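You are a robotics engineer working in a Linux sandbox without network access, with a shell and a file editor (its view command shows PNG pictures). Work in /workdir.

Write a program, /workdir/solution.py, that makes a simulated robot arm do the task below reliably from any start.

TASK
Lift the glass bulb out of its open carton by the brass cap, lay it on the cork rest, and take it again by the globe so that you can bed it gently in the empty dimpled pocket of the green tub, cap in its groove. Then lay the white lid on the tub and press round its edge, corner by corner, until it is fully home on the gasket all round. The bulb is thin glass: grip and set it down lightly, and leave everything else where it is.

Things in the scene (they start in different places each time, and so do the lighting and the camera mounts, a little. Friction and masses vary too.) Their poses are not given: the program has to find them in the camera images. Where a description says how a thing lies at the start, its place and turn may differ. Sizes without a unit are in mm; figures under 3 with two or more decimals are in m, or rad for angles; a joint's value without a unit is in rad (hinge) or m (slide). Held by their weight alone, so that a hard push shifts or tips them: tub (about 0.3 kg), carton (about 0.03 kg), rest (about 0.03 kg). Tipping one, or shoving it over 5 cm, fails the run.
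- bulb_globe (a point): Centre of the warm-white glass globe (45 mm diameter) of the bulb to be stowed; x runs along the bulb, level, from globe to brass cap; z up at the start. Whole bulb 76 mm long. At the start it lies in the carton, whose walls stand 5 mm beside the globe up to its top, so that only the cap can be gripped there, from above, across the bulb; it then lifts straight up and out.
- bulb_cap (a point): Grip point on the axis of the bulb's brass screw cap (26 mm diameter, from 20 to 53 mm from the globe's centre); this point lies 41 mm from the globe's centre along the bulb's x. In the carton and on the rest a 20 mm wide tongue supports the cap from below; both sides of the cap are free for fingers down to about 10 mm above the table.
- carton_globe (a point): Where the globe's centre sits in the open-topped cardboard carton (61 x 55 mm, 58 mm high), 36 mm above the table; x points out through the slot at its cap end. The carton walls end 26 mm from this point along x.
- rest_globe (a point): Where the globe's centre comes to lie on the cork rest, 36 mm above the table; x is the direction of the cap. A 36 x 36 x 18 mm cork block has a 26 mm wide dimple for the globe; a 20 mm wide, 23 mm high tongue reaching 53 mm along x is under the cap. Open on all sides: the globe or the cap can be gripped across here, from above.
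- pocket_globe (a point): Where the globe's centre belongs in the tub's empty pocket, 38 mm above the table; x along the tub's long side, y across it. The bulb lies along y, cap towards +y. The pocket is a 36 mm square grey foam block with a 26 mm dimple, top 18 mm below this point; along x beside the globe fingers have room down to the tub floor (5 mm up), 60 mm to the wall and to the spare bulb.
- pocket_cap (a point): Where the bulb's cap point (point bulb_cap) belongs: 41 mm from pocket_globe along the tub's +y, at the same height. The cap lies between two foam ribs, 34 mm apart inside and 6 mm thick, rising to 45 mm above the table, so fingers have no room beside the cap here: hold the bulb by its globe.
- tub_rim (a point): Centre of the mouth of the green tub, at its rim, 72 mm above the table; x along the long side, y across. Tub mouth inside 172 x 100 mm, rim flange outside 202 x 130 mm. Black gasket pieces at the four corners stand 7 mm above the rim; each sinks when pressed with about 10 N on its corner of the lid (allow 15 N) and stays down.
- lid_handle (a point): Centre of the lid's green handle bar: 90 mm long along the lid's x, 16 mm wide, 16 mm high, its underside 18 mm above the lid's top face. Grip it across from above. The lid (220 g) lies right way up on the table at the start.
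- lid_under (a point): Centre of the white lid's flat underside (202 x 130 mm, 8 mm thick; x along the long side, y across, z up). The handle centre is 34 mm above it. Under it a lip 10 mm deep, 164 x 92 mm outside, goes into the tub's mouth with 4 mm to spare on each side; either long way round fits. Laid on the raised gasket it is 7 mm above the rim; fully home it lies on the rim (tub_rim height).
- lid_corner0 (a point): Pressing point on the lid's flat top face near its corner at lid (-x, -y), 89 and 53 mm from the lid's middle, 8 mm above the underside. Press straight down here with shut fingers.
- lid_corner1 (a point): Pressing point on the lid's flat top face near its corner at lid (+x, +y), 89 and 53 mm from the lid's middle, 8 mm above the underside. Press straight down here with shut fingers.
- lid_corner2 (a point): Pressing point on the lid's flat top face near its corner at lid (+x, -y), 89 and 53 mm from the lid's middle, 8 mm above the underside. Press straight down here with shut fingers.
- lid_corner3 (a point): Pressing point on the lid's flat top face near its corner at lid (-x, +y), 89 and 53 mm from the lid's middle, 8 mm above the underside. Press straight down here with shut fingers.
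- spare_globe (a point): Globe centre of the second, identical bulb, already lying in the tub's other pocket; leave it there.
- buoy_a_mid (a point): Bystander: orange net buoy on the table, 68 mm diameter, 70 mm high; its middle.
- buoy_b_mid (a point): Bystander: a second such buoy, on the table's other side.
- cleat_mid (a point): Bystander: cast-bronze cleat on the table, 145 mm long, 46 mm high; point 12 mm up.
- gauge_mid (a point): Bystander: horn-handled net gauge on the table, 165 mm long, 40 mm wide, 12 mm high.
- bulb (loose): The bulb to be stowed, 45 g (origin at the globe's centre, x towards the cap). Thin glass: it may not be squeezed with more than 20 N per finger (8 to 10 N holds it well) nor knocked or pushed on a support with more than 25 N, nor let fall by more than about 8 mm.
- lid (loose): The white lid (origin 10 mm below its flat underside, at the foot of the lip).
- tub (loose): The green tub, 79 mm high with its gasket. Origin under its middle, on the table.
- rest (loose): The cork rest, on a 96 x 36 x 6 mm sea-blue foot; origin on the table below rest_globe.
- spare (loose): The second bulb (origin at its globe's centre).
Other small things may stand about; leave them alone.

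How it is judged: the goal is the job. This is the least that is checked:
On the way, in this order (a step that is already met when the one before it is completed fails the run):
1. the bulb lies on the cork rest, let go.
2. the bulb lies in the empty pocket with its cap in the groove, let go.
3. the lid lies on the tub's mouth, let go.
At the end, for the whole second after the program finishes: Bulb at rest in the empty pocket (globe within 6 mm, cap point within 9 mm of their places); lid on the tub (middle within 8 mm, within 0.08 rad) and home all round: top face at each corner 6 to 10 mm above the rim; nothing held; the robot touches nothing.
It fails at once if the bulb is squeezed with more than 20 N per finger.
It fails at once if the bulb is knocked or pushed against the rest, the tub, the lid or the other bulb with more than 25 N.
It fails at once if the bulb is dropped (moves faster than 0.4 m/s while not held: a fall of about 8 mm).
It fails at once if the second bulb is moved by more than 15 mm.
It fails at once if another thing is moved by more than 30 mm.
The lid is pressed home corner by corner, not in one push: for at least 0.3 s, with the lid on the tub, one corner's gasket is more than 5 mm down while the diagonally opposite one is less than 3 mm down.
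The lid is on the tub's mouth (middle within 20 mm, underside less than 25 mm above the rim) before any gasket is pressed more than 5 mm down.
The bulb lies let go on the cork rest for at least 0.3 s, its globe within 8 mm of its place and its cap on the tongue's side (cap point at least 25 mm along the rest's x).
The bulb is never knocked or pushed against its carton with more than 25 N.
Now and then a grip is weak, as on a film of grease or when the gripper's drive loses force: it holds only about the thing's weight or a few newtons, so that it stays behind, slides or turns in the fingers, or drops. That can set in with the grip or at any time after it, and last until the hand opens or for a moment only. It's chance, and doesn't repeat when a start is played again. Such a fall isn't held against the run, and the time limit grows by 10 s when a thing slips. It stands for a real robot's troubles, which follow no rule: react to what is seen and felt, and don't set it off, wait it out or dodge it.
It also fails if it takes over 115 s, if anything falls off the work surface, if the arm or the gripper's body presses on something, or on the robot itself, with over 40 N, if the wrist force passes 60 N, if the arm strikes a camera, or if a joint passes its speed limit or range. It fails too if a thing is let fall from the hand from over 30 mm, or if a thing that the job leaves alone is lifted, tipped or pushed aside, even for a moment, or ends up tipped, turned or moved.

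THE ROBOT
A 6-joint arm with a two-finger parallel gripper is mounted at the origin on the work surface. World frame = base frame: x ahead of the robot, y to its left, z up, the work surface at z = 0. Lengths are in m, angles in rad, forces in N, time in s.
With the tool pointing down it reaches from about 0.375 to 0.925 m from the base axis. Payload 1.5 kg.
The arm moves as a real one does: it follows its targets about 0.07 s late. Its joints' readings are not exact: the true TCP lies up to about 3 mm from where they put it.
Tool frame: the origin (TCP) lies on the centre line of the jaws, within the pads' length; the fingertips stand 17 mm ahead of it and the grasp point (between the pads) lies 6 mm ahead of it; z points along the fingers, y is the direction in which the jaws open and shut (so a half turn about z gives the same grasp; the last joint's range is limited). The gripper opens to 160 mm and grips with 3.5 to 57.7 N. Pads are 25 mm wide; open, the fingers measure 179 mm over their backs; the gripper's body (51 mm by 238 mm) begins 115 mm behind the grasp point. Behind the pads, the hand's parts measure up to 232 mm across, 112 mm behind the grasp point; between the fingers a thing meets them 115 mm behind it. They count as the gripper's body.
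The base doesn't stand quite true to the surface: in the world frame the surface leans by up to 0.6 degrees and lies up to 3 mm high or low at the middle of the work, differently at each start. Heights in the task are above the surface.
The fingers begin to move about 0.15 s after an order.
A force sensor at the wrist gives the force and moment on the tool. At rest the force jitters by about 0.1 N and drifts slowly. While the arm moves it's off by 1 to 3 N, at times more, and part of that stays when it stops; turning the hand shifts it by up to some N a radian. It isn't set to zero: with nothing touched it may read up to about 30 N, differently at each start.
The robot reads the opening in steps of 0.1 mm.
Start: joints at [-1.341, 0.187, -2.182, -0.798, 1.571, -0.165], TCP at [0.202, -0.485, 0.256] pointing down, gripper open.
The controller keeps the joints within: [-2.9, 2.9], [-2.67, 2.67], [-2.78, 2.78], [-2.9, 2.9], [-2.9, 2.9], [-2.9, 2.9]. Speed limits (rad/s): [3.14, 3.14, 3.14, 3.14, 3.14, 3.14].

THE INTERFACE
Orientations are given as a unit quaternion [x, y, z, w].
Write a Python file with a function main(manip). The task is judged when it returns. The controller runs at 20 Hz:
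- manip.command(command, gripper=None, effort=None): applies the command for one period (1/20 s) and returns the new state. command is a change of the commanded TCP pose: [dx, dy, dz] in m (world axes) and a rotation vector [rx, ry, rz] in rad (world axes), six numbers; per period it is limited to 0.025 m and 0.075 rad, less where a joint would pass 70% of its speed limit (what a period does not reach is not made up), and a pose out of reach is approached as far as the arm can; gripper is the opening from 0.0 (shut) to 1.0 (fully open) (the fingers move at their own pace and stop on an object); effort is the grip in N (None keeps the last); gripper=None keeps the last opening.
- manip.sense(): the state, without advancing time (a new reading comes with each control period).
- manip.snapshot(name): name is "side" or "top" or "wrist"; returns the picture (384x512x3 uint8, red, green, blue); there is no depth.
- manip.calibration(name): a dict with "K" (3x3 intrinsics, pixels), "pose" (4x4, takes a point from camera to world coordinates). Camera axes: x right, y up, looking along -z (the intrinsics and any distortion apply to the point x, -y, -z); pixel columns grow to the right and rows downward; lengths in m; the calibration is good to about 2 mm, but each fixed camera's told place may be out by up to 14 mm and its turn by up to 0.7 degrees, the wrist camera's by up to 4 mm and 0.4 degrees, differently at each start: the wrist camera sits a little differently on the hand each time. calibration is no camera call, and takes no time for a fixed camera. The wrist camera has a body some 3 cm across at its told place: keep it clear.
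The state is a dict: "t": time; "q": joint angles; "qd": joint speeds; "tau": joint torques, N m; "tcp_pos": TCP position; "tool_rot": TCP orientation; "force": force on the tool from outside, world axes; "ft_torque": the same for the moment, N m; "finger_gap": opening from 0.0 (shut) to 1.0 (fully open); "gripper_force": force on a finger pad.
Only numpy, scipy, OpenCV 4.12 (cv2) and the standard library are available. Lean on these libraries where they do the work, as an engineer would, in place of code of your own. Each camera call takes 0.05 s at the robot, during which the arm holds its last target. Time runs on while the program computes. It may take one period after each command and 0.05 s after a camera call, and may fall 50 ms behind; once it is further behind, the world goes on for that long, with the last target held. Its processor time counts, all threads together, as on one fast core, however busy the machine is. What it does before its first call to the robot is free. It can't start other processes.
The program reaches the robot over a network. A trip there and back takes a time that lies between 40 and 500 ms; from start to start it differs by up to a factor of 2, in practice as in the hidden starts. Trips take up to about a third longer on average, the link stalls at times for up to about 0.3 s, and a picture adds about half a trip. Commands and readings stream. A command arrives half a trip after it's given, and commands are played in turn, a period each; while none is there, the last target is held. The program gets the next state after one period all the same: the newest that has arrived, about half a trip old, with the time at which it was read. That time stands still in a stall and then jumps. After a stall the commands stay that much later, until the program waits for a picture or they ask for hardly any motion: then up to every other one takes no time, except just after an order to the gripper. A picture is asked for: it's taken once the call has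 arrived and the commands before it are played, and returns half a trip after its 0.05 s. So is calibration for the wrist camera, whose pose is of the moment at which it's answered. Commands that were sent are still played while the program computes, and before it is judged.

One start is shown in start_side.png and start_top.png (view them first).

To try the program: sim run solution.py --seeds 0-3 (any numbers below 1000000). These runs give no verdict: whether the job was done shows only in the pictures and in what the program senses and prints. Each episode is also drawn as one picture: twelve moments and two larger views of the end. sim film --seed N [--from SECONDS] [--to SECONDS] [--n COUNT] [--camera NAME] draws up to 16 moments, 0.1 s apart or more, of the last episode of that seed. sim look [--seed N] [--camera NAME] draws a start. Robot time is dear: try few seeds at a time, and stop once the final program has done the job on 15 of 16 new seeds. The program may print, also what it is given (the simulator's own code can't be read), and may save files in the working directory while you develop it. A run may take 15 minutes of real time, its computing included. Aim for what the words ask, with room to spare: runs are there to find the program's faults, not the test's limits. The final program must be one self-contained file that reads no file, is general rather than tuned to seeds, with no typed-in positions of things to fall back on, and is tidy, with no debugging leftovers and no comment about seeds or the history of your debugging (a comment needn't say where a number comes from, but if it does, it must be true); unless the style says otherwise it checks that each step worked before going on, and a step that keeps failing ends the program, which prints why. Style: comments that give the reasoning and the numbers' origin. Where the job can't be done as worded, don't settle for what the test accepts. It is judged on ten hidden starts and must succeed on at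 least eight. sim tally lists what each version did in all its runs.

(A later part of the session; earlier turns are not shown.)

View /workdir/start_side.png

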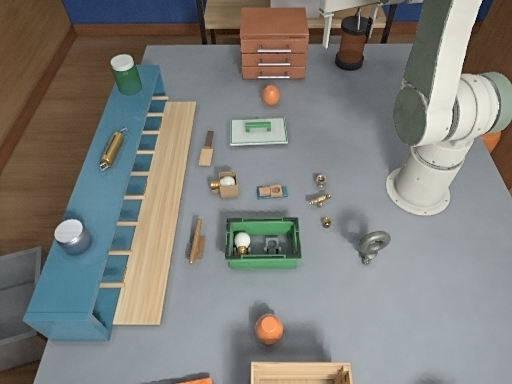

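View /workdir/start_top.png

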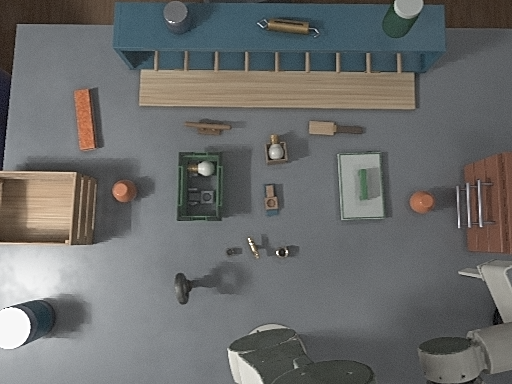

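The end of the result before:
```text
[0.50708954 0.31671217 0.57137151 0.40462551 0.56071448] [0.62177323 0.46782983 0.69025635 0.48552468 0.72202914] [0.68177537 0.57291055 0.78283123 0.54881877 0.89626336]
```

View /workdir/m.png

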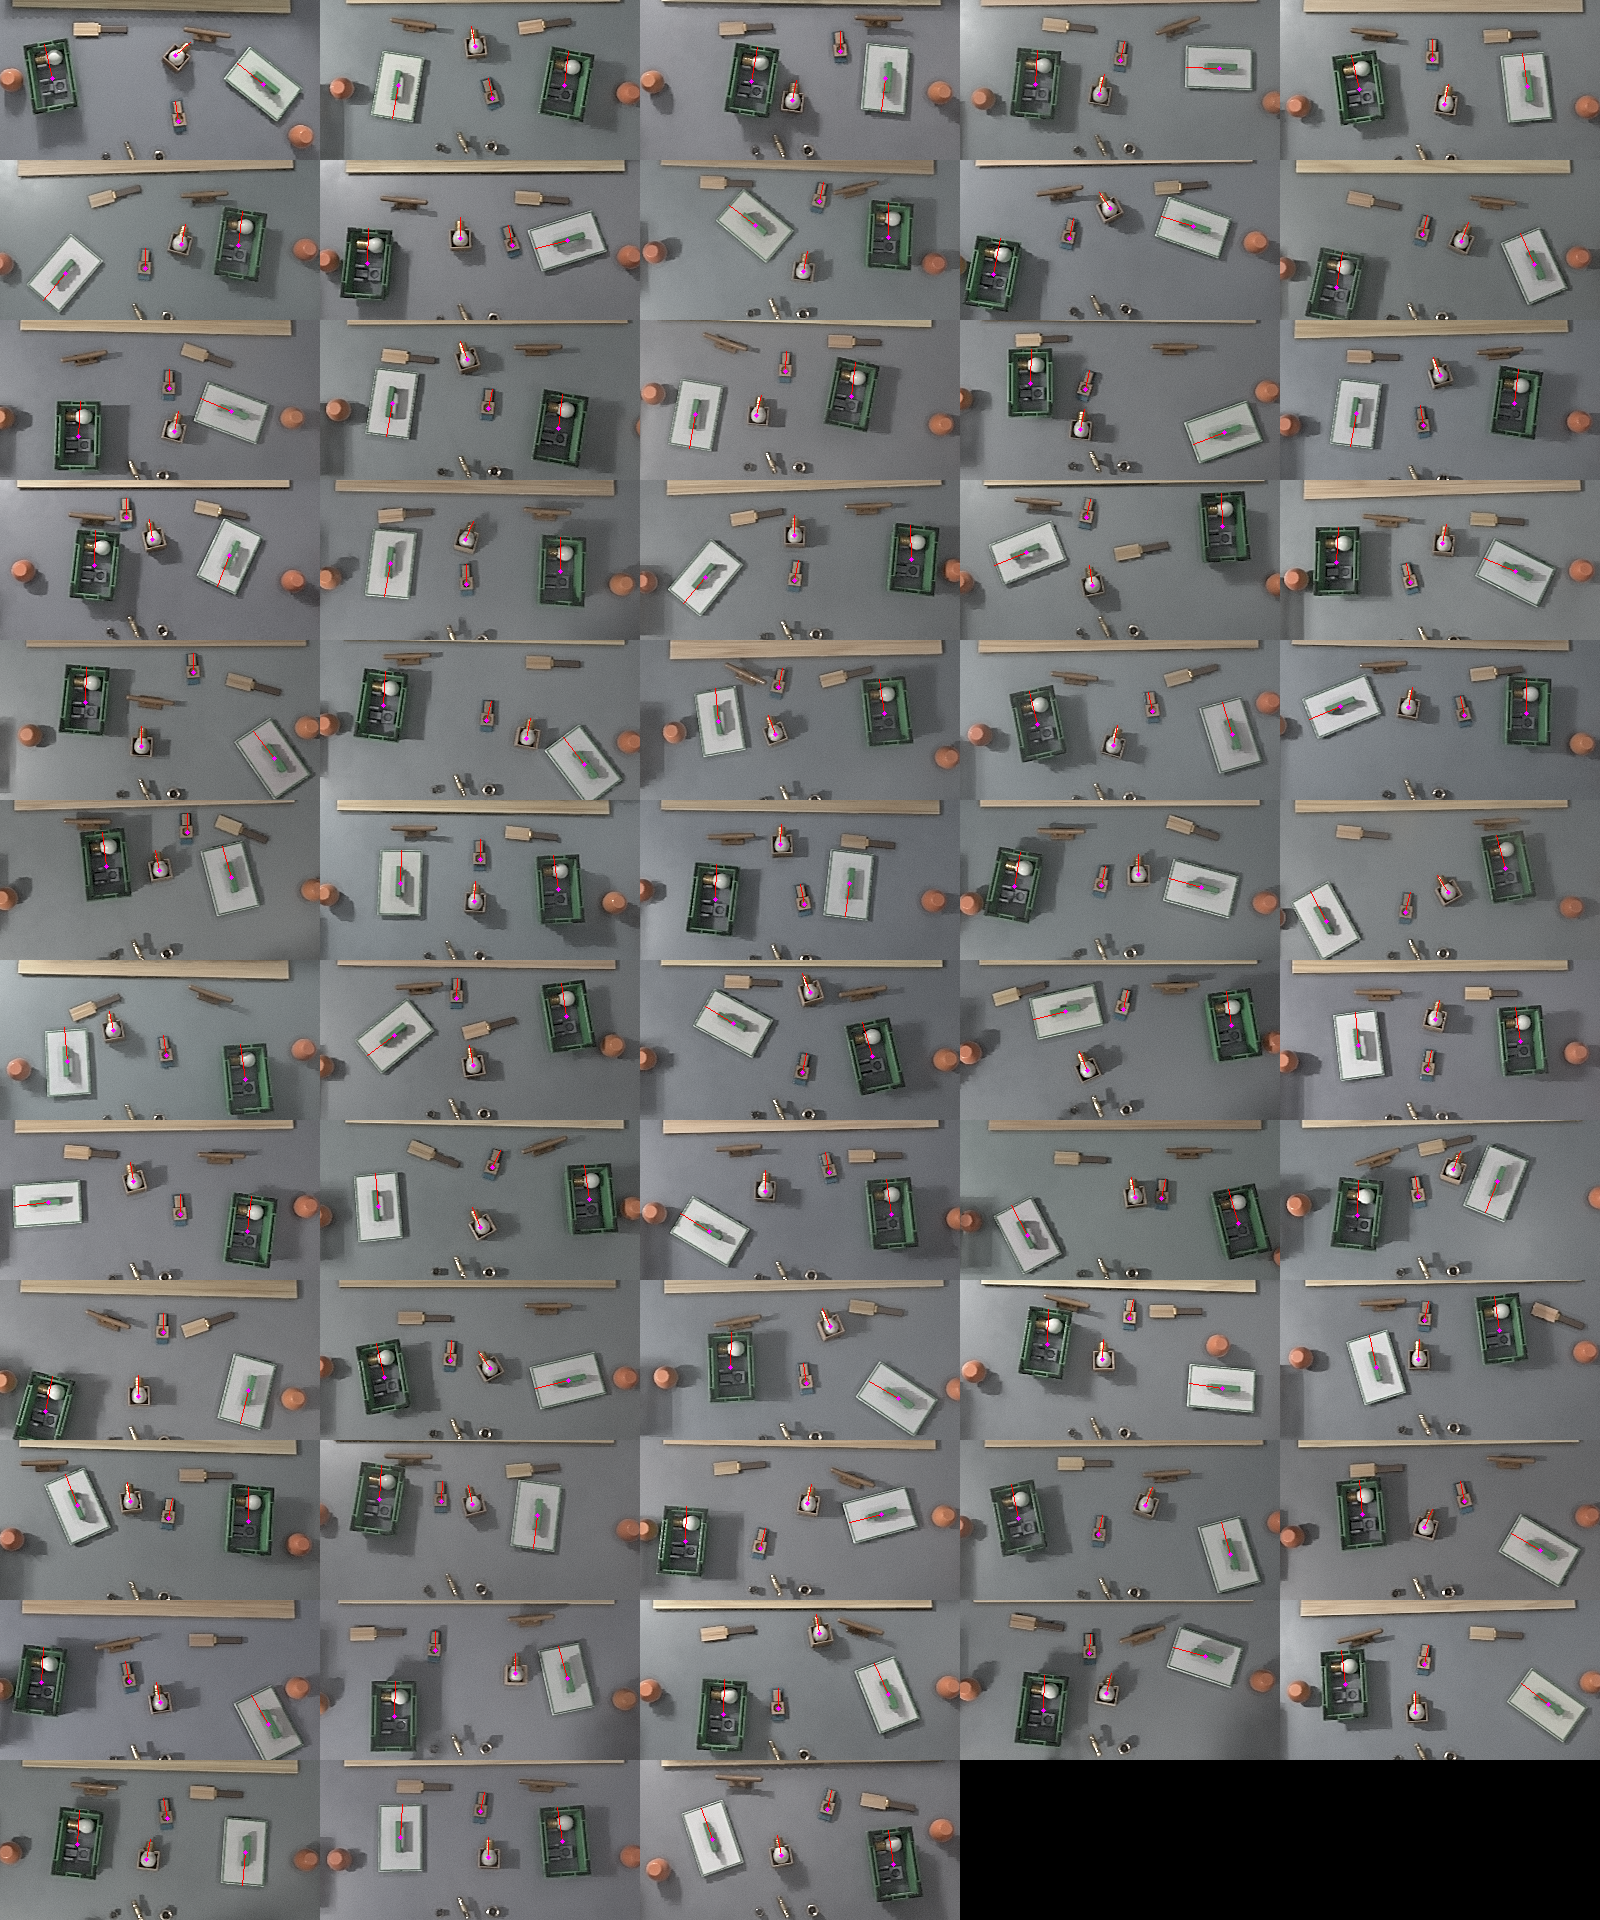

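```bash
cd /workdir; cat > mot.py <<'E'

PERIOD = 0.05
STROKE = 0.160
GRASP = pose((0, 0, 6 * MM), roll=np.pi)      # hand frame in the tool frame
TOOL = np.linalg.inv(GRASP)
POCKET = pose((-26 * MM, -15 * MM, 38 * MM), np.pi / 2)
SEAT = pose((0, 0, 36 * MM))
inv = np.linalg.inv


def hull_box(xs, ys, zs):
    return [(x, y, z) for x in xs for y in ys for z in zs]


def mask_hand(view):
    half = view.gap / 2 / MM
    solids = [hull_box((26, -20), (-130, 130), (-118, -109))]
    for s in (-1, 1):
        solids.append(hull_box((-13, 13), (s * half, s * (half + 10)), (17,)) + hull_box((-13, 13), (s * half, s * (half + 19)), (-95,)))
        solids.append(hull_box((-15, 15), (s * (half - 3), s * (half + 60)), (-95, -109)))
    for solid in solids:
        uv = view.project(apply(view.tool, np.array(solid) * MM))
        cv2.fillConvexPoly(view.free, cv2.convexHull(np.int32(np.round(uv))), 0)


class Arm:
    def __init__(self, manip):
        self.manip = manip
        self.state = manip.sense()
        H = self.hand()
        self.target = np.r_[H[:3, 3], yaw_of(H), 0, 0]
        self.offsets = []
        t = self.state["t"]
        told = manip.calibration("wrist")
        self.state = manip.sense()
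        self.trip = self.state["t"] - t
        self.K, self.mount = told["K"], inv(tool_pose(self.state)) @ told["pose"]
        self.opening, self.effort = STROKE, 9.0

    def hand(self):
        return tool_pose(self.state) @ GRASP

    def step(self, target):
        old, new = (pose(p[:3], *p[3:]) @ TOOL for p in (self.target, target))
        turn = Rotation.from_matrix(new[:3, :3] @ old[:3, :3].T).as_rotvec()
        self.state = self.manip.command(np.r_[new[:3, 3] - old[:3, 3], turn], self.opening / STROKE, self.effort)
        self.target = np.array(target, float)

    def wait(self, seconds):
        for _ in range(int(np.ceil(seconds / PERIOD))):
            self.step(self.target)

    def coords(self, H):
        yaw, pitch, roll = Rotation.from_matrix(H[:3, :3]).as_euler("ZYX")
        bearing = np.arctan2(H[1, 3], H[0, 3])
        return np.r_[H[:3, 3], bearing + wrap(yaw - bearing), pitch, roll]

    def move(self, *goals, accel=1.0):
        legs, start, at, last = [], 0.0, self.target, 0.0
        for goal in goals:
            goal = self.coords(goal) if np.ndim(goal) == 2 else goal
            d = goal - at
            length, angle = np.linalg.norm(d[:3]), np.linalg.norm(d[3:])
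            T = max(1.875 * length / 0.45, np.sqrt(5.77 * length / accel), 1.875 * angle / 1.4, np.sqrt(5.77 * angle / 4), 0.15)
            start -= 0.3 * min(T, last)
            legs.append((start, T, d))
            start, last, at = start + T, T, goal
        origin = self.target
        for t in np.arange(1, np.ceil(start / PERIOD) + 1) * PERIOD:
            u = [np.clip((t - t0) / T, 0, 1) for t0, T, _ in legs]
            self.step(origin + sum(a ** 3 * (10 - 15 * a + 6 * a * a) * leg[2] for a, leg in zip(u, legs)))

    def at_height(self, z):
        return np.r_[self.target[:2], z, self.target[3:]]

    def look(self, settle=0.25):
        self.wait(settle)
        image = self.manip.snapshot("wrist")
        self.state = self.manip.sense()
        tool = tool_pose(self.state)
        view = View(image, self.K, tool @ self.mount, tool, self.state["finger_gap"] * STROKE)
        mask_hand(view)
        if settle:
            error = self.hand()[:3, 3] - self.target[:3]
            self.offsets.append(error + sum(self.applied))
            shift = np.median(self.offsets, axis=0) - sum(self.applied)
            self.applied.append(shift); self.target[:3] += shift
        return view
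    applied = []

    def grip(self, width, effort):
        self.effort = effort
        while self.opening > width - 5 * MM:
            self.opening -= 2 * MM
            self.step(self.target)
        self.opening = 0.0
        self.wait(0.4)

    def touch_down(self, depth, force, speed, base=None):
        delay = self.trip + 0.15
        if base is None:
            self.wait(delay + 0.1)
            base = self.state["force"][2]
        floor, seen, trail = self.target[2] - depth, None, []
        while self.target[2] > floor:
            if self.state["force"][2] - base > force:
                z = self.hand()[2, 3]
                if force < 5: self.step(self.at_height(self.target[2] + speed * 0.7))
                return z
            fresh, seen = self.state["t"] != seen, self.state["t"]
            self.step(self.at_height(self.target[2] - fresh * speed / delay * PERIOD))
        return None


def lifted(T, dz):
    return pose((0, 0, dz)) @ T


def level(T, z=None):
    return pose((T[0, 3], T[1, 3], T[2, 3] if z is None else z), yaw_of(T))


def turns(n, period=2 * np.pi):
    return np.arange(n) * period / n

SIG = [.01, .01, .004, .005, .005, .2]
KINDS = dict(tub=(tub_cues, .145, .072, tub_edges, 0), lid=(lid_cues, .145, .018, lid_edges, .01),
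             rest=(rest_cues, .08, .018, rest_edges, 0), bulb=(bulb_cues, .068, .036, bulb_edges, .036))

def locate(view, name, guess):
    cues, radius, z, edges, z0 = KINDS[name]
    dz = guess[2, 3] - z0
    score, (x, y, yaw) = search(view, cues, radius, z + dz, guess[:2, 3], (.036, .036), .002 if radius < .1 else .003, yaw_of(guess) + np.arange(-4, 5) * .06)
    T, q = fit(view, edges, pose((x, y, guess[2, 3]), yaw), SIG)
    print(name, round(score, 2), round(q, 2), (T[:3, 3] * 1e3).round(1), round(yaw_of(T), 3), (T[:2, 2] * 1e3).round(1), ((T[:3, 3] - guess[:3, 3]) * 1e3).round(1))
    return T


def main(manip):
    cv2.setNumThreads(1)
    arm = Arm(manip)
    told = manip.calibration("top")
    top = View(manip.snapshot("top"), told["K"], told["pose"])
    G = {}
    for name, n, cell in (("tub", 48, .006), ("lid", 48, .006), ("rest", 32, .004), ("bulb", 32, .004)):
        cues, radius, z, edges, z0 = KINDS[name]
        _, (x, y, yaw) = search(top, cues, radius, z, (.56, 0), (.24, .5), cell, turns(n)[:24] if name == "lid" else turns(n), apply(G["tub"], (.056, -.015, 0)) if name == "bulb" else None)
        G[name] = pose((x, y, z0), yaw)
    view = arm.look(0); view.free[:] = 1
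    T, q = fit(view, lambda eye: pad_edges(view.gap), view.tool, [.0025] * 3 + [.003] * 3, (9, 6, 4, 2.5, 2), view.camera[:3, 3])
    new = inv(T) @ view.camera
    print("trip", arm.trip, "mount", q, arm.mount[:3, 3], (new - arm.mount)[:3, 3] * 1e3, Rotation.from_matrix(new[:3, :3] @ arm.mount[:3, :3].T).as_rotvec() * 1e3)
    arm.mount = new
    now = lambda s: print(s, round(arm.state["t"], 1), round(arm.state["finger_gap"] * 160, 1), round(arm.state["gripper_force"], 1))
    arm.opening = .1
    r = level(G["rest"], .13)
    arm.move(np.r_[(arm.target[:2] + r[:2, 3] * 3) / 4, .24, yaw_of(r), 0, 0], r)
    rest = locate(arm.look(), "rest", G["rest"]); now("rest")
    CAP = pose((43 * MM, 0, 0))
    arm.move(level(G["bulb"] @ pose((.02, 0, 0)), .115))
    bulb = level(locate(arm.look(), "bulb", G["bulb"]))
    arm.opening = .042
    arm.move(level(bulb @ CAP, .10), bulb @ CAP, accel=.5)
    arm.grip(.026, 9)
    arm.move(arm.at_height(arm.target[2] + .012), accel=.4); arm.look(); now("cap")
    goal = level(rest) @ SEAT @ CAP
    arm.move(arm.at_height(.135), level(goal, .135), accel=.7); arm.look(); now("over rest")
    arm.move(lifted(goal, .004), accel=.4)
    z = arm.touch_down(.01, 1.2, .5 * MM); print("rest touch", z, goal[2, 3], bulb[2, 3]); now("")
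    arm.opening = .042; arm.wait(.4)
    arm.move(arm.at_height(.08)); arm.opening = .09
    arm.move(level(rest, .115))
    bulb = level(locate(arm.look(), "bulb", level(rest) @ SEAT))
    arm.opening = .060
    arm.move(level(bulb, .09), bulb, accel=.5)
    arm.grip(.045, 9)
    arm.move(arm.at_height(arm.target[2] + .012), accel=.4); arm.look(); now("globe")
    arm.move(arm.at_height(.145), level(G["tub"] @ POCKET, .145), accel=.7)
    tub = locate(arm.look(), "tub", G["tub"]); now("over tub")
    goal = level(tub) @ POCKET
    arm.move(level(goal, .14), lifted(goal, .004), accel=.4)
    z = arm.touch_down(.01, 1.2, .5 * MM); print("tub touch", z, goal[2, 3]); now("")
    arm.opening = .060; arm.wait(.4)
    arm.move(arm.at_height(.145)); arm.opening = .16; arm.wait(.4)
    view = arm.look()
    tub = locate(view, "tub", level(tub)); b = locate(view, "bulb", level(tub) @ POCKET); print("in tub", (inv(tub) @ b)[:3, 3] * 1e3)
    arm.opening = .09
    lid = level(G["lid"]); lid = pose(lid[:3, 3], wrap(yaw_of(lid) - yaw_of(tub) , np.pi) + yaw_of(tub))
    arm.move(level(lid @ pose((-.02, 0, 0)), .15))
    lid = level(locate(arm.look(), "lid", lid))
    HANDLE = pose((0, 0, .034))
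    arm.opening = .04
    arm.move(level(lid, .12), lid @ HANDLE, accel=.5)
    arm.grip(.016, 25)
    arm.move(arm.at_height(arm.target[2] + .012), accel=.4); arm.look(); now("lid")
    goal = level(tub) @ pose((0, 0, .079)) @ HANDLE
    arm.move(arm.at_height(.145), level(goal, .145), accel=.7); arm.look(); now("over tub")
    arm.move(lifted(goal, .005), accel=.4)
    z = arm.touch_down(.01, 2, .7 * MM); print("lid touch", z, goal[2, 3]); now("")
    arm.opening = .04; arm.wait(.4)
    arm.move(arm.at_height(.2)); arm.opening = 0
    lid = locate(arm.look(), "lid", level(tub) @ pose((0, 0, .079))); print("on tub", (inv(tub) @ lid)[:3, 3] * 1e3)
    base = arm.state["force"][2]
    for sx, sy in ((1, 1), (1, -1), (-1, -1), (-1, 1)):
        c = level(lid, tub[2, 3] + .091) @ pose((.089 * sx, .053 * sy, 0))
        if (sx, sy) == (1, 1): arm.move(lifted(c, .07), lifted(c, .011))
        else: arm.move(arm.at_height(c[2, 3] + .02), lifted(c, .02), lifted(c, .011))
        arm.move(lifted(c, .001), accel=.12)
        z = arm.touch_down(.007, 19, .8 * MM, base); print("corner", z, c[2, 3], arm.target[2]); now("")
    arm.move(arm.at_height(.2), level(tub, .2))
    lid = locate(arm.look(), "lid", level(tub) @ pose((0, 0, .072))); print("on tub", (inv(tub) @ lid)[:3, 3] * 1e3); now("end")
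E
cat > wrap.py <<'E'


_main = main
def main(manip):
    import pickle, time, traceback, os
    log, pics = [], []
    class Rec:
        def command(self, c, gripper=None, effort=None):
            if _hook: c, gripper, effort = _hook(c, gripper, effort, log)
            s = manip.command(c, gripper, effort); log.append((np.array(c), gripper, effort, s)); return s
        def sense(self): return manip.sense()
        def calibration(self, n):
            c = manip.calibration(n); pics.append(("cal_" + n, c, manip.sense(), len(log))); return c
        def snapshot(self, n):
            im = manip.snapshot(n); pics.append((n, im, manip.sense(), len(log))); return im
    try:
        _main(Rec())
    except Exception:
        print(traceback.format_exc())
    n = 0
    while os.path.exists(f"/workdir/d/r{n}.pkl"): n += 1
    pickle.dump((log, pics), open(f"/workdir/d/r{n}.pkl", "wb")); print("saved", n)
_hook = None
E
cat vis.py mot.py wrap.py > dev.py; sim run dev.py --seeds 2
```

```text
seed 2: ran (67.64 s, 0.19 s of it while the program computed)
  peaks (forces smoothed over 0.04 s; joint_speed as a share of its limit): {'wrist_N': 26.1, 'joint_speed': 0.7}
  printed:
    trip 0.175 mount 1.0 [ 0.06742007  0.02265629 -0.18175985] [ 3.26634533 -1.43391269 -1.32553208] [ 2.43285023  0.42648751 -0.99579715]
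    rest 0.92 1.0 [ 4.974e+02 -3.800e+00 -2.000e-01] -0.079 [-0.  -0.1] [-2.6  0.2 -0.2]
    rest 4.2 100.0 0.0
    bulb 0.54 0.84 [637.3  56.6  37.6] 0.312 [1.4 0.4] [-10.7  -7.4   1.6]
    cap 9.2 25.7 9.0
    over rest 11.6 25.7 9.0
    rest touch 0.036992706997951284 0.03575269513697537 0.03756094660951797
     15.3 25.7 9.0
    bulb 0.62 0.91 [496.9  -3.6  34. ] -0.09 [ 1.4 -0.1] [-0.5  0.2 -1.7]
    globe 20.8 44.4 9.0
    tub 0.42 0.84 [ 433.1 -207.2   -1.4] -0.171 [0.2 0.1] [-6.9 -9.2 -1.4]
    over tub 24.1 44.4 9.0
    tub touch 0.03617498355657615 0.03661275155795475
     29.6 44.4 9.0
    tub 0.48 1.0 [ 433.3 -207.    -1.3] -0.172 [-1.5 -1.2] [0.2 0.1 0.1]
    bulb 0.71 0.85 [ 404.9 -217.4   33.3] 1.4 [0.2 1. ] [-0.2 -0.  -3.5]
    in tub [-26.16876855 -15.02087165  34.60305192]
    lid 0.62 1.0 [511.4 283.   10.4] -0.114 [ 0.2 -0.5] [-6.6 -5.   0.4]
    lid 38.6 15.9 25.0
    over tub 41.9 15.9 25.0
    lid touch 0.1136435017711633 0.11172632118612877
     45.1 15.9 25.0
    lid 0.44 0.95 [ 433.  -215.1   77.8] -0.156 [1.5 1.1] [-0.4 -8.1  0.1]
    on tub [ 1.12044013 -7.92212021 79.10713728]
    corner 0.09086486284123382 0.08972632118612879 0.08568016733997506
     50.9 0.4 9.6
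    corner 0.09045477242564758 0.08972632118612879 0.08457247503228278
     55.4 0.4 9.3
    corner 0.08766833339694925 0.08972632118612879 0.08444939810920586
     60.1 0.4 9.4
    corner 0.08836692161563987 0.08972632118612879 0.08555709041689814
     64.1 0.4 9.7
    lid 0.47 1.0 [ 433.7 -211.2   70.5] -0.209 [-0.9  0.5] [ 0.4 -4.1 -0.2]
    on tub [ 1.14638988 -3.9217743  71.79698324]
    end 66.2 0.4 0.0
    saved 0
seed 2 drawn, picture: /workdir/pics/film_3_2.png
1 run
```

View /workdir/pics/film_3_2.png

```bash
cd /workdir; cat > show.py <<'E'
import pickle,sys,cv2,numpy as np
log,pics=pickle.load(open(f'd/r{sys.argv[1]}.pkl','rb'))
im=[]
for i,p in enumerate(pics):
    if p[0]=='wrist':
        a=p[1][:340,56:456,::-1].copy();cv2.putText(a,f"{i} t={p[2]['t']:.1f}",(5,335),0,.6,(0,0,255),2);im.append(a)
while len(im)%4: im.append(im[0]*0)
cv2.imwrite('m.png',np.vstack([np.hstack(im[i:i+4]) for i in range(0,len(im),4)]))
E
cat > tr.py <<'E'
import pickle,sys,numpy as np
np.set_printoptions(precision=1,suppress=True,linewidth=170)
log,pics=pickle.load(open(f'd/r{sys.argv[1]}.pkl','rb'))
a,b=map(float,sys.argv[2:4]);k=int(sys.argv[4]) if len(sys.argv)>4 else 1
p=np.array([.2019,-.4846,.2555])
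for i,(c,g,e,s) in enumerate(log):
    p=p+c[:3]
    if a<=s['t']<=b and i%k==0: print('%.2f'%s['t'],p*1e3,s['tcp_pos']*1e3,s['force'],'g %.1f %.1f %.1f'%((g or 0)*160,s['finger_gap']*160,s['gripper_force']))
E
python3 show.py 0; python3 tr.py 0 42.5 46.5 2;echo; python3 tr.py 0 48.5 55.6 2
```

View /workdir/m.png

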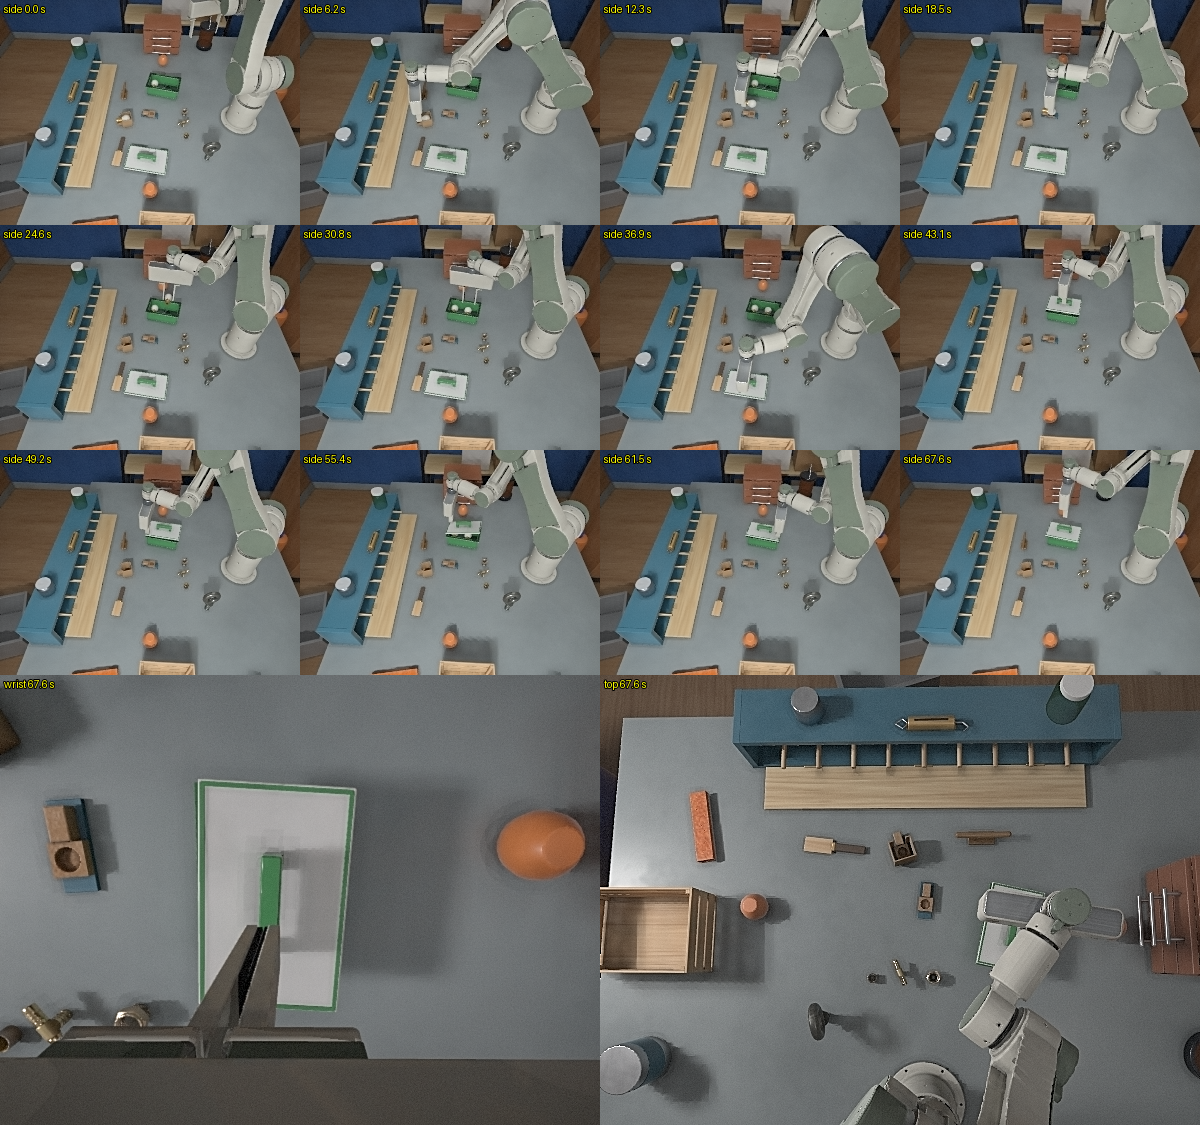

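```text
42.52 [ 433.5 -207.   122.9] [ 433.3 -214.   139.7] [ -0.3  -3.5 -19.6] g 0.0 15.9 25.0
42.64 [ 433.5 -207.   122.8] [ 431.6 -213.   130.7] [ -1.9  -3.4 -20.2] g 0.0 15.9 25.0
42.73 [ 433.5 -207.   122.8] [ 433.  -214.4  127. ] [ -1.1  -4.3 -20.1] g 0.0 15.9 25.0
42.82 [ 433.5 -207.   122.8] [ 431.9 -213.2  122.1] [ -0.5  -2.9 -21.1] g 0.0 15.9 25.0
42.93 [ 433.5 -207.   122.8] [ 432.3 -213.6  122.1] [ -0.4  -3.4 -19.8] g 0.0 15.9 25.0
43.03 [ 433.5 -207.   122.8] [ 432.4 -213.7  122.6] [ -1.   -3.4 -20.2] g 0.0 15.9 25.0
43.12 [ 433.5 -207.   122.6] [ 432.6 -213.9  122.9] [ -0.6  -3.5 -19.8] g 0.0 15.9 25.0
43.23 [ 433.5 -207.   122.4] [ 432.6 -213.8  122.9] [ -0.5  -3.3 -20.1] g 0.0 15.9 25.0
43.33 [ 433.5 -207.   122.2] [ 432.6 -213.8  122.9] [ -0.7  -3.1 -20.2] g 0.0 15.9 25.0
43.39 [ 433.5 -207.   122. ] [ 432.6 -213.9  122.9] [ -0.6  -3.5 -20.2] g 0.0 15.9 25.0
43.52 [ 433.5 -207.   121.7] [ 432.7 -213.9  123. ] [ -0.8  -3.2 -19.9] g 0.0 15.9 25.0
43.63 [ 433.5 -207.   121.5] [ 432.6 -213.8  122.6] [ -0.4  -3.3 -20. ] g 0.0 15.9 25.0
43.71 [ 433.5 -207.   121.3] [ 432.5 -213.8  122.2] [ -0.7  -3.2 -20. ] g 0.0 15.9 25.0
43.80 [ 433.5 -207.   121.1] [ 432.5 -213.8  121.9] [ -0.5  -3.1 -20.1] g 0.0 15.9 25.0
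43.80 [ 433.5 -207.   121. ] [ 432.5 -213.8  121.9] [ -0.5  -3.1 -20.1] g 0.0 15.9 25.0
44.03 [ 433.5 -207.   120.9] [ 432.4 -213.7  121.3] [ -0.5  -3.3 -19.9] g 0.0 15.9 25.0
44.13 [ 433.5 -207.   120.7] [ 432.4 -213.7  121.2] [ -0.5  -3.4 -20.1] g 0.0 15.9 25.0
44.23 [ 433.5 -207.   120.4] [ 432.5 -213.8  121.2] [ -0.5  -3.4 -20.3] g 0.0 15.9 25.0
44.33 [ 433.5 -207.   120.2] [ 432.4 -213.7  120.9] [ -0.5  -3.1 -20.3] g 0.0 15.9 25.0
44.43 [ 433.5 -207.   120. ] [ 432.4 -213.7  120.8] [ -0.5  -3.3 -20.1] g 0.0 15.9 25.0
44.53 [ 433.5 -207.   119.8] [ 432.4 -213.7  120.6] [ -0.7  -3.3 -20.1] g 0.0 15.9 25.0
44.64 [ 433.5 -207.   119.6] [ 432.4 -213.7  120.3] [ -0.5  -3.5 -20.2] g 0.0 15.9 25.0
44.73 [ 433.5 -207.   119.4] [ 432.4 -213.7  120.1] [ -0.5  -3.1 -20.1] g 0.0 15.9 25.0
44.82 [ 433.5 -207.   119.2] [ 432.4 -213.7  119.9] [ -0.7  -3.3 -20. ] g 0.0 15.9 25.0
44.93 [ 433.5 -207.   118.9] [ 432.5 -213.7  119.7] [ -0.8  -3.3 -19.7] g 0.0 15.9 25.0
45.02 [ 433.5 -207.   118.7] [ 432.6 -213.8  119.7] [ -0.7  -3.  -18.9] g 0.0 15.9 25.0
45.13 [ 433.5 -207.   119.1] [ 432.7 -214.   119.6] [ -0.8  -2.6 -17.3] g 0.0 15.9 25.0
45.24 [ 433.5 -207.   119.1] [ 432.8 -214.1  119.5] [ -1.3  -2.5 -15.6] g 40.0 15.9 25.0
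45.33 [ 433.5 -207.   119.1] [ 432.9 -214.2  119.5] [ -1.6  -2.3 -14.5] g 40.0 15.9 25.0
45.44 [ 433.5 -207.   119.1] [ 433.  -214.2  119.3] [ -1.7  -1.8 -12.4] g 40.0 15.9 25.0
45.49 [ 433.5 -207.   119.1] [ 433.  -214.2  119.4] [ -1.3  -2.  -13.1] g 40.0 15.9 25.0
45.62 [ 433.5 -207.   121.1] [ 433.  -213.8  119.1] [ -0.3  -3.3 -17.9] g 40.0 17.3 0.1
45.73 [ 433.5 -207.   131.3] [ 432.3 -213.3  118.5] [ -0.4  -3.4 -18.2] g 40.0 34.0 0.0
45.82 [ 433.5 -207.   150.3] [ 432.1 -213.3  118.4] [ -0.9  -3.2 -18.3] g 40.0 38.9 0.0
45.93 [ 433.5 -207.   173. ] [ 432.3 -213.4  118.7] [ -0.6  -3.4 -18.1] g 40.0 39.9 0.0
46.03 [ 433.5 -207.   192.6] [ 430.7 -212.3  120.2] [ -0.9  -3.6 -19.7] g 40.0 40.0 0.0
46.13 [ 433.5 -207.   203.6] [ 429.7 -211.5  130.7] [ -1.   -3.3 -19.5] g 40.0 40.0 0.0
46.23 [ 433.5 -207.   206.1] [ 430.1 -211.8  149.4] [ -0.3  -3.1 -19.5] g 40.0 40.0 0.0
46.32 [ 433.5 -207.   206.1] [ 431.1 -212.4  172.1] [ -0.9  -3.1 -18.9] g 0.0 40.0 0.0
46.43 [ 433.5 -207.   206.1] [ 432.5 -213.3  196.8] [ -1.4  -4.6 -16.6] g 0.0 40.0 0.0

48.55 [ 529.3 -176.5  100.4] [ 529.3 -183.2  107. ] [ -0.1  -3.5 -17.5] g 0.0 0.4 0.0
48.66 [ 529.3 -176.5   98.2] [ 529.5 -183.5  107.2] [ -0.8  -3.1 -18.3] g 0.0 0.4 0.0
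48.75 [ 529.3 -176.5   97. ] [ 529.7 -183.7  105.7] [ -0.2  -3.1 -18. ] g 0.0 0.4 0.0
48.86 [ 529.3 -176.5   96.8] [ 529.1 -183.5  102. ] [-4.2 -1.1 -7.2] g 0.0 0.4 6.0
48.96 [ 529.3 -176.5   96.6] [ 530.6 -184.6  101.3] [-3.3 -1.6 -5.1] g 0.0 0.4 6.6
49.06 [ 529.3 -176.5   96.4] [ 530.8 -184.5  100. ] [-3.3 -1.5 -4.8] g 0.0 0.4 6.8
49.15 [ 529.3 -176.5   96.1] [ 530.8 -184.4   99.6] [-3.1 -1.4 -5. ] g 0.0 0.4 6.6
49.26 [ 529.3 -176.5   95.9] [ 530.8 -184.4   99.6] [-3.5 -1.2 -4.9] g 0.0 0.4 6.6
49.36 [ 529.3 -176.5   95.6] [ 530.9 -184.4   99.4] [-3.6 -1.1 -5. ] g 0.0 0.4 6.7
49.46 [ 529.3 -176.5   95.4] [ 530.9 -184.4   99.1] [-3.5 -1.  -4.8] g 0.0 0.4 6.7
49.56 [ 529.3 -176.5   95.1] [ 530.9 -184.4   98.9] [-3.5 -0.9 -4.8] g 0.0 0.4 6.7
49.66 [ 529.3 -176.5   94.9] [ 530.9 -184.4   98.6] [-3.6 -0.8 -4.7] g 0.0 0.4 6.7
49.75 [ 529.3 -176.5   94.6] [ 531.  -184.4   98.4] [-3.6 -0.9 -4.6] g 0.0 0.4 6.7
49.85 [ 529.3 -176.5   94.4] [ 531.  -184.4   98.2] [-3.6 -0.7 -4.8] g 0.0 0.4 6.9
49.94 [ 529.3 -176.5   94.1] [ 531.1 -184.6   98.2] [-3.6 -1.1 -4.2] g 0.0 0.4 7.0
50.06 [ 529.3 -176.5   93.9] [ 531.2 -184.5   97.9] [-4.  -0.9 -3.6] g 0.0 0.4 7.3
50.16 [ 529.3 -176.5   93.6] [ 531.2 -184.6   97.7] [-3.9 -0.9 -3.2] g 0.0 0.4 7.6
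50.25 [ 529.3 -176.5   93.4] [ 531.4 -184.7   97.7] [-3.9 -1.2 -2.8] g 0.0 0.4 7.7
50.36 [ 529.3 -176.5   93.2] [ 531.4 -184.7   97.5] [-4.5 -0.7 -1.9] g 0.0 0.4 8.0
50.44 [ 529.3 -176.5   92.9] [ 531.4 -184.7   97.3] [-4.5 -0.5 -1.4] g 0.0 0.4 8.3
50.53 [ 529.3 -176.5   92.7] [ 531.6 -184.9   97.3] [-4.2 -1.  -1.3] g 0.0 0.4 8.3
50.67 [ 529.3 -176.5   92.4] [ 531.7 -184.9   97. ] [-4.6 -0.8 -0.6] g 0.0 0.4 8.7
50.75 [ 529.3 -176.5   92.2] [ 531.7 -184.9   96.9] [-4.9 -0.5 -0.1] g 0.0 0.4 9.1
50.86 [ 529.3 -176.5   91.9] [ 531.9 -185.1   96.9] [-4.8 -0.8  0.7] g 0.0 0.4 9.4
50.94 [ 529.3 -176.5   92.3] [ 532.  -185.2   96.9] [-5.1 -0.6  1.4] g 0.0 0.4 9.7
51.03 [ 529.3 -176.5   99.5] [ 532.2 -185.3   96.8] [-5.3 -0.7  2.4] g 0.0 0.4 10.2
51.17 [ 529.3 -176.5  111. ] [ 532.4 -185.5   96.8] [-5.7 -0.5  3.7] g 0.0 0.4 10.8
51.25 [ 529.1 -177.8  115.8] [ 532.4 -185.6   96.8] [-5.4 -0.6  3.3] g 0.0 0.4 10.6
51.36 [ 527.8 -186.5  115.8] [ 530.  -184.    97.6] [  2.5  -3.9 -17.3] g 0.0 0.4 0.7
51.46 [ 524.9 -204.4  115.8] [ 526.9 -182.3  105.7] [ -1.1  -3.2 -18.5] g 0.0 0.4 0.0
51.56 [ 521.2 -228.4  115.8] [ 529.3 -183.7  116.7] [ -0.3  -2.4 -16.4] g 0.0 0.4 0.0
51.65 [ 517.4 -252.5  115.8] [ 527.9 -188.5  116.8] [  0.   -2.2 -18. ] g 0.0 0.4 0.0
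51.76 [ 514.5 -270.8  115.8] [ 524.1 -204.7  115.1] [ -0.1  -0.9 -18.6] g 0.0 0.4 0.0
51.84 [ 513.1 -279.8  115.8] [ 521.2 -224.   115. ] [ -0.2  -3.2 -18.6] g 0.0 0.4 0.0
51.95 [ 512.9 -281.2  114. ] [ 516.9 -249.9  114.8] [ -0.5  -3.6 -17.3] g 0.0 0.4 0.0
52.06 [ 512.9 -281.2  107.6] [ 513.1 -273.8  114.9] [ -0.1  -4.6 -18.5] g 0.0 0.4 0.0
52.16 [ 512.9 -281.2  106.8] [ 511.1 -286.4  115. ] [ -0.7  -4.6 -18.1] g 0.0 0.4 0.0
52.24 [ 512.9 -281.2  106.6] [ 511.1 -289.   115.1] [ -0.8  -3.9 -17.4] g 0.0 0.4 0.0
52.36 [ 512.9 -281.2  105.4] [ 512.3 -288.7  110.4] [ -0.1  -4.1 -17.5] g 0.0 0.4 0.0
52.44 [ 512.9 -281.2  103.1] [ 510.6 -287.   104.7] [ -1.1  -2.9 -20.4] g 0.0 0.4 0.0
52.56 [ 512.9 -281.2  100.4] [ 511.7 -287.5  105.6] [ -0.3  -3.4 -17.3] g 0.0 0.4 0.0
52.67 [ 512.9 -281.2   98.2] [ 512.  -287.6  105.4] [ -0.9  -3.1 -18.2] g 0.0 0.4 0.0
52.75 [ 512.9 -281.2   97. ] [ 512.4 -288.   104.3] [ -1.1  -3.3 -17.6] g 0.0 0.4 0.5
52.87 [ 512.9 -281.2   96.8] [ 513.3 -288.8  102. ] [ -1.   -3.4 -12.4] g 0.0 0.4 2.8
52.92 [ 512.9 -281.2   96.6] [ 513.5 -289.4  101.1] [-4.3 -1.8 -3.9] g 0.0 0.4 7.1
53.06 [ 512.9 -281.2   96.4] [ 514.6 -290.1  100.5] [-3.6 -1.8 -1.5] g 0.0 0.4 8.2
53.16 [ 512.9 -281.2   96.1] [ 514.7 -290.   100.3] [-3.2 -1.7 -1.8] g 0.0 0.4 7.9
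53.25 [ 512.9 -281.2   95.9] [ 514.8 -290.   100.3] [-3.6 -1.4 -1.5] g 0.0 0.4 8.1
53.36 [ 512.9 -281.2   95.6] [ 514.8 -290.1  100.1] [-3.6 -1.5 -1.5] g 0.0 0.4 8.1
53.46 [ 512.9 -281.2   95.4] [ 514.9 -290.1  100. ] [-3.6 -1.4 -1.5] g 0.0 0.4 8.2
53.56 [ 512.9 -281.2   95.1] [ 514.9 -290.2   99.8] [-3.4 -1.5 -1.4] g 0.0 0.4 8.2
53.66 [ 512.9 -281.2   94.9] [ 515.  -290.2   99.6] [-3.2 -1.4 -1.5] g 0.0 0.4 8.1
53.77 [ 512.9 -281.2   94.6] [ 515.1 -290.3   99.4] [-3.  -1.6 -1.3] g 0.0 0.4 8.2
53.86 [ 512.9 -281.2   94.4] [ 515.1 -290.3   99.2] [-3.1 -1.6 -1.3] g 0.0 0.4 8.2
53.94 [ 512.9 -281.2   94.1] [ 515.2 -290.3   99. ] [-3.1 -1.8 -1.3] g 0.0 0.4 8.2
54.06 [ 512.9 -281.2   93.9] [ 515.2 -290.4   98.8] [-2.9 -1.6 -1. ] g 0.0 0.4 8.2
54.16 [ 512.9 -281.2   93.6] [ 515.3 -290.4   98.6] [-2.8 -2.  -1.1] g 0.0 0.4 8.2
54.25 [ 512.9 -281.2   93.4] [ 515.3 -290.4   98.4] [-2.8 -1.8 -1. ] g 0.0 0.4 8.2
54.37 [ 512.9 -281.2   93.2] [ 515.4 -290.5   98.2] [-2.4 -2.1 -1.2] g 0.0 0.4 8.2
54.45 [ 512.9 -281.2   92.9] [ 515.5 -290.5   98.1] [-2.3 -2.1 -1.1] g 0.0 0.4 8.2
54.55 [ 512.9 -281.2   92.7] [ 515.5 -290.6   97.9] [-2.3 -2.2 -1. ] g 0.0 0.4 8.2
54.66 [ 512.9 -281.2   92.4] [ 515.6 -290.6   97.7] [-2.2 -2.  -1.1] g 0.0 0.4 8.2
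54.73 [ 512.9 -281.2   92.2] [ 515.6 -290.6   97.5] [-2.1 -2.4 -1.1] g 0.0 0.4 8.2
54.83 [ 512.9 -281.2   91.9] [ 515.7 -290.7   97.3] [-2.  -2.3 -1. ] g 0.0 0.4 8.2
54.95 [ 512.9 -281.2   91.7] [ 515.7 -290.7   97.1] [-2.  -2.4 -1. ] g 0.0 0.4 8.2
55.06 [ 512.9 -281.2   91.4] [ 515.8 -290.8   96.9] [-1.9 -2.5 -1. ] g 0.0 0.4 8.2
55.16 [ 512.9 -281.2   91.2] [ 515.8 -290.8   96.7] [-2.2 -2.6 -0.4] g 0.0 0.4 8.5
55.25 [ 512.9 -281.2   90.9] [ 515.9 -290.9   96.6] [-2.4 -2.4  0.5] g 0.0 0.4 8.8
55.37 [ 512.9 -281.2   90.7] [ 515.9 -291.1   96.5] [-2.9 -2.3  1.4] g 0.0 0.4 9.3
55.44 [ 512.9 -281.2   93.6] [ 516.  -291.2   96.4] [-3.1 -2.1  2.1] g 0.0 0.4 9.5
55.53 [ 512.9 -281.2  104.4] [ 516.  -291.3   96.3] [-3.2 -2.2  2.8] g 0.0 0.4 9.8
```

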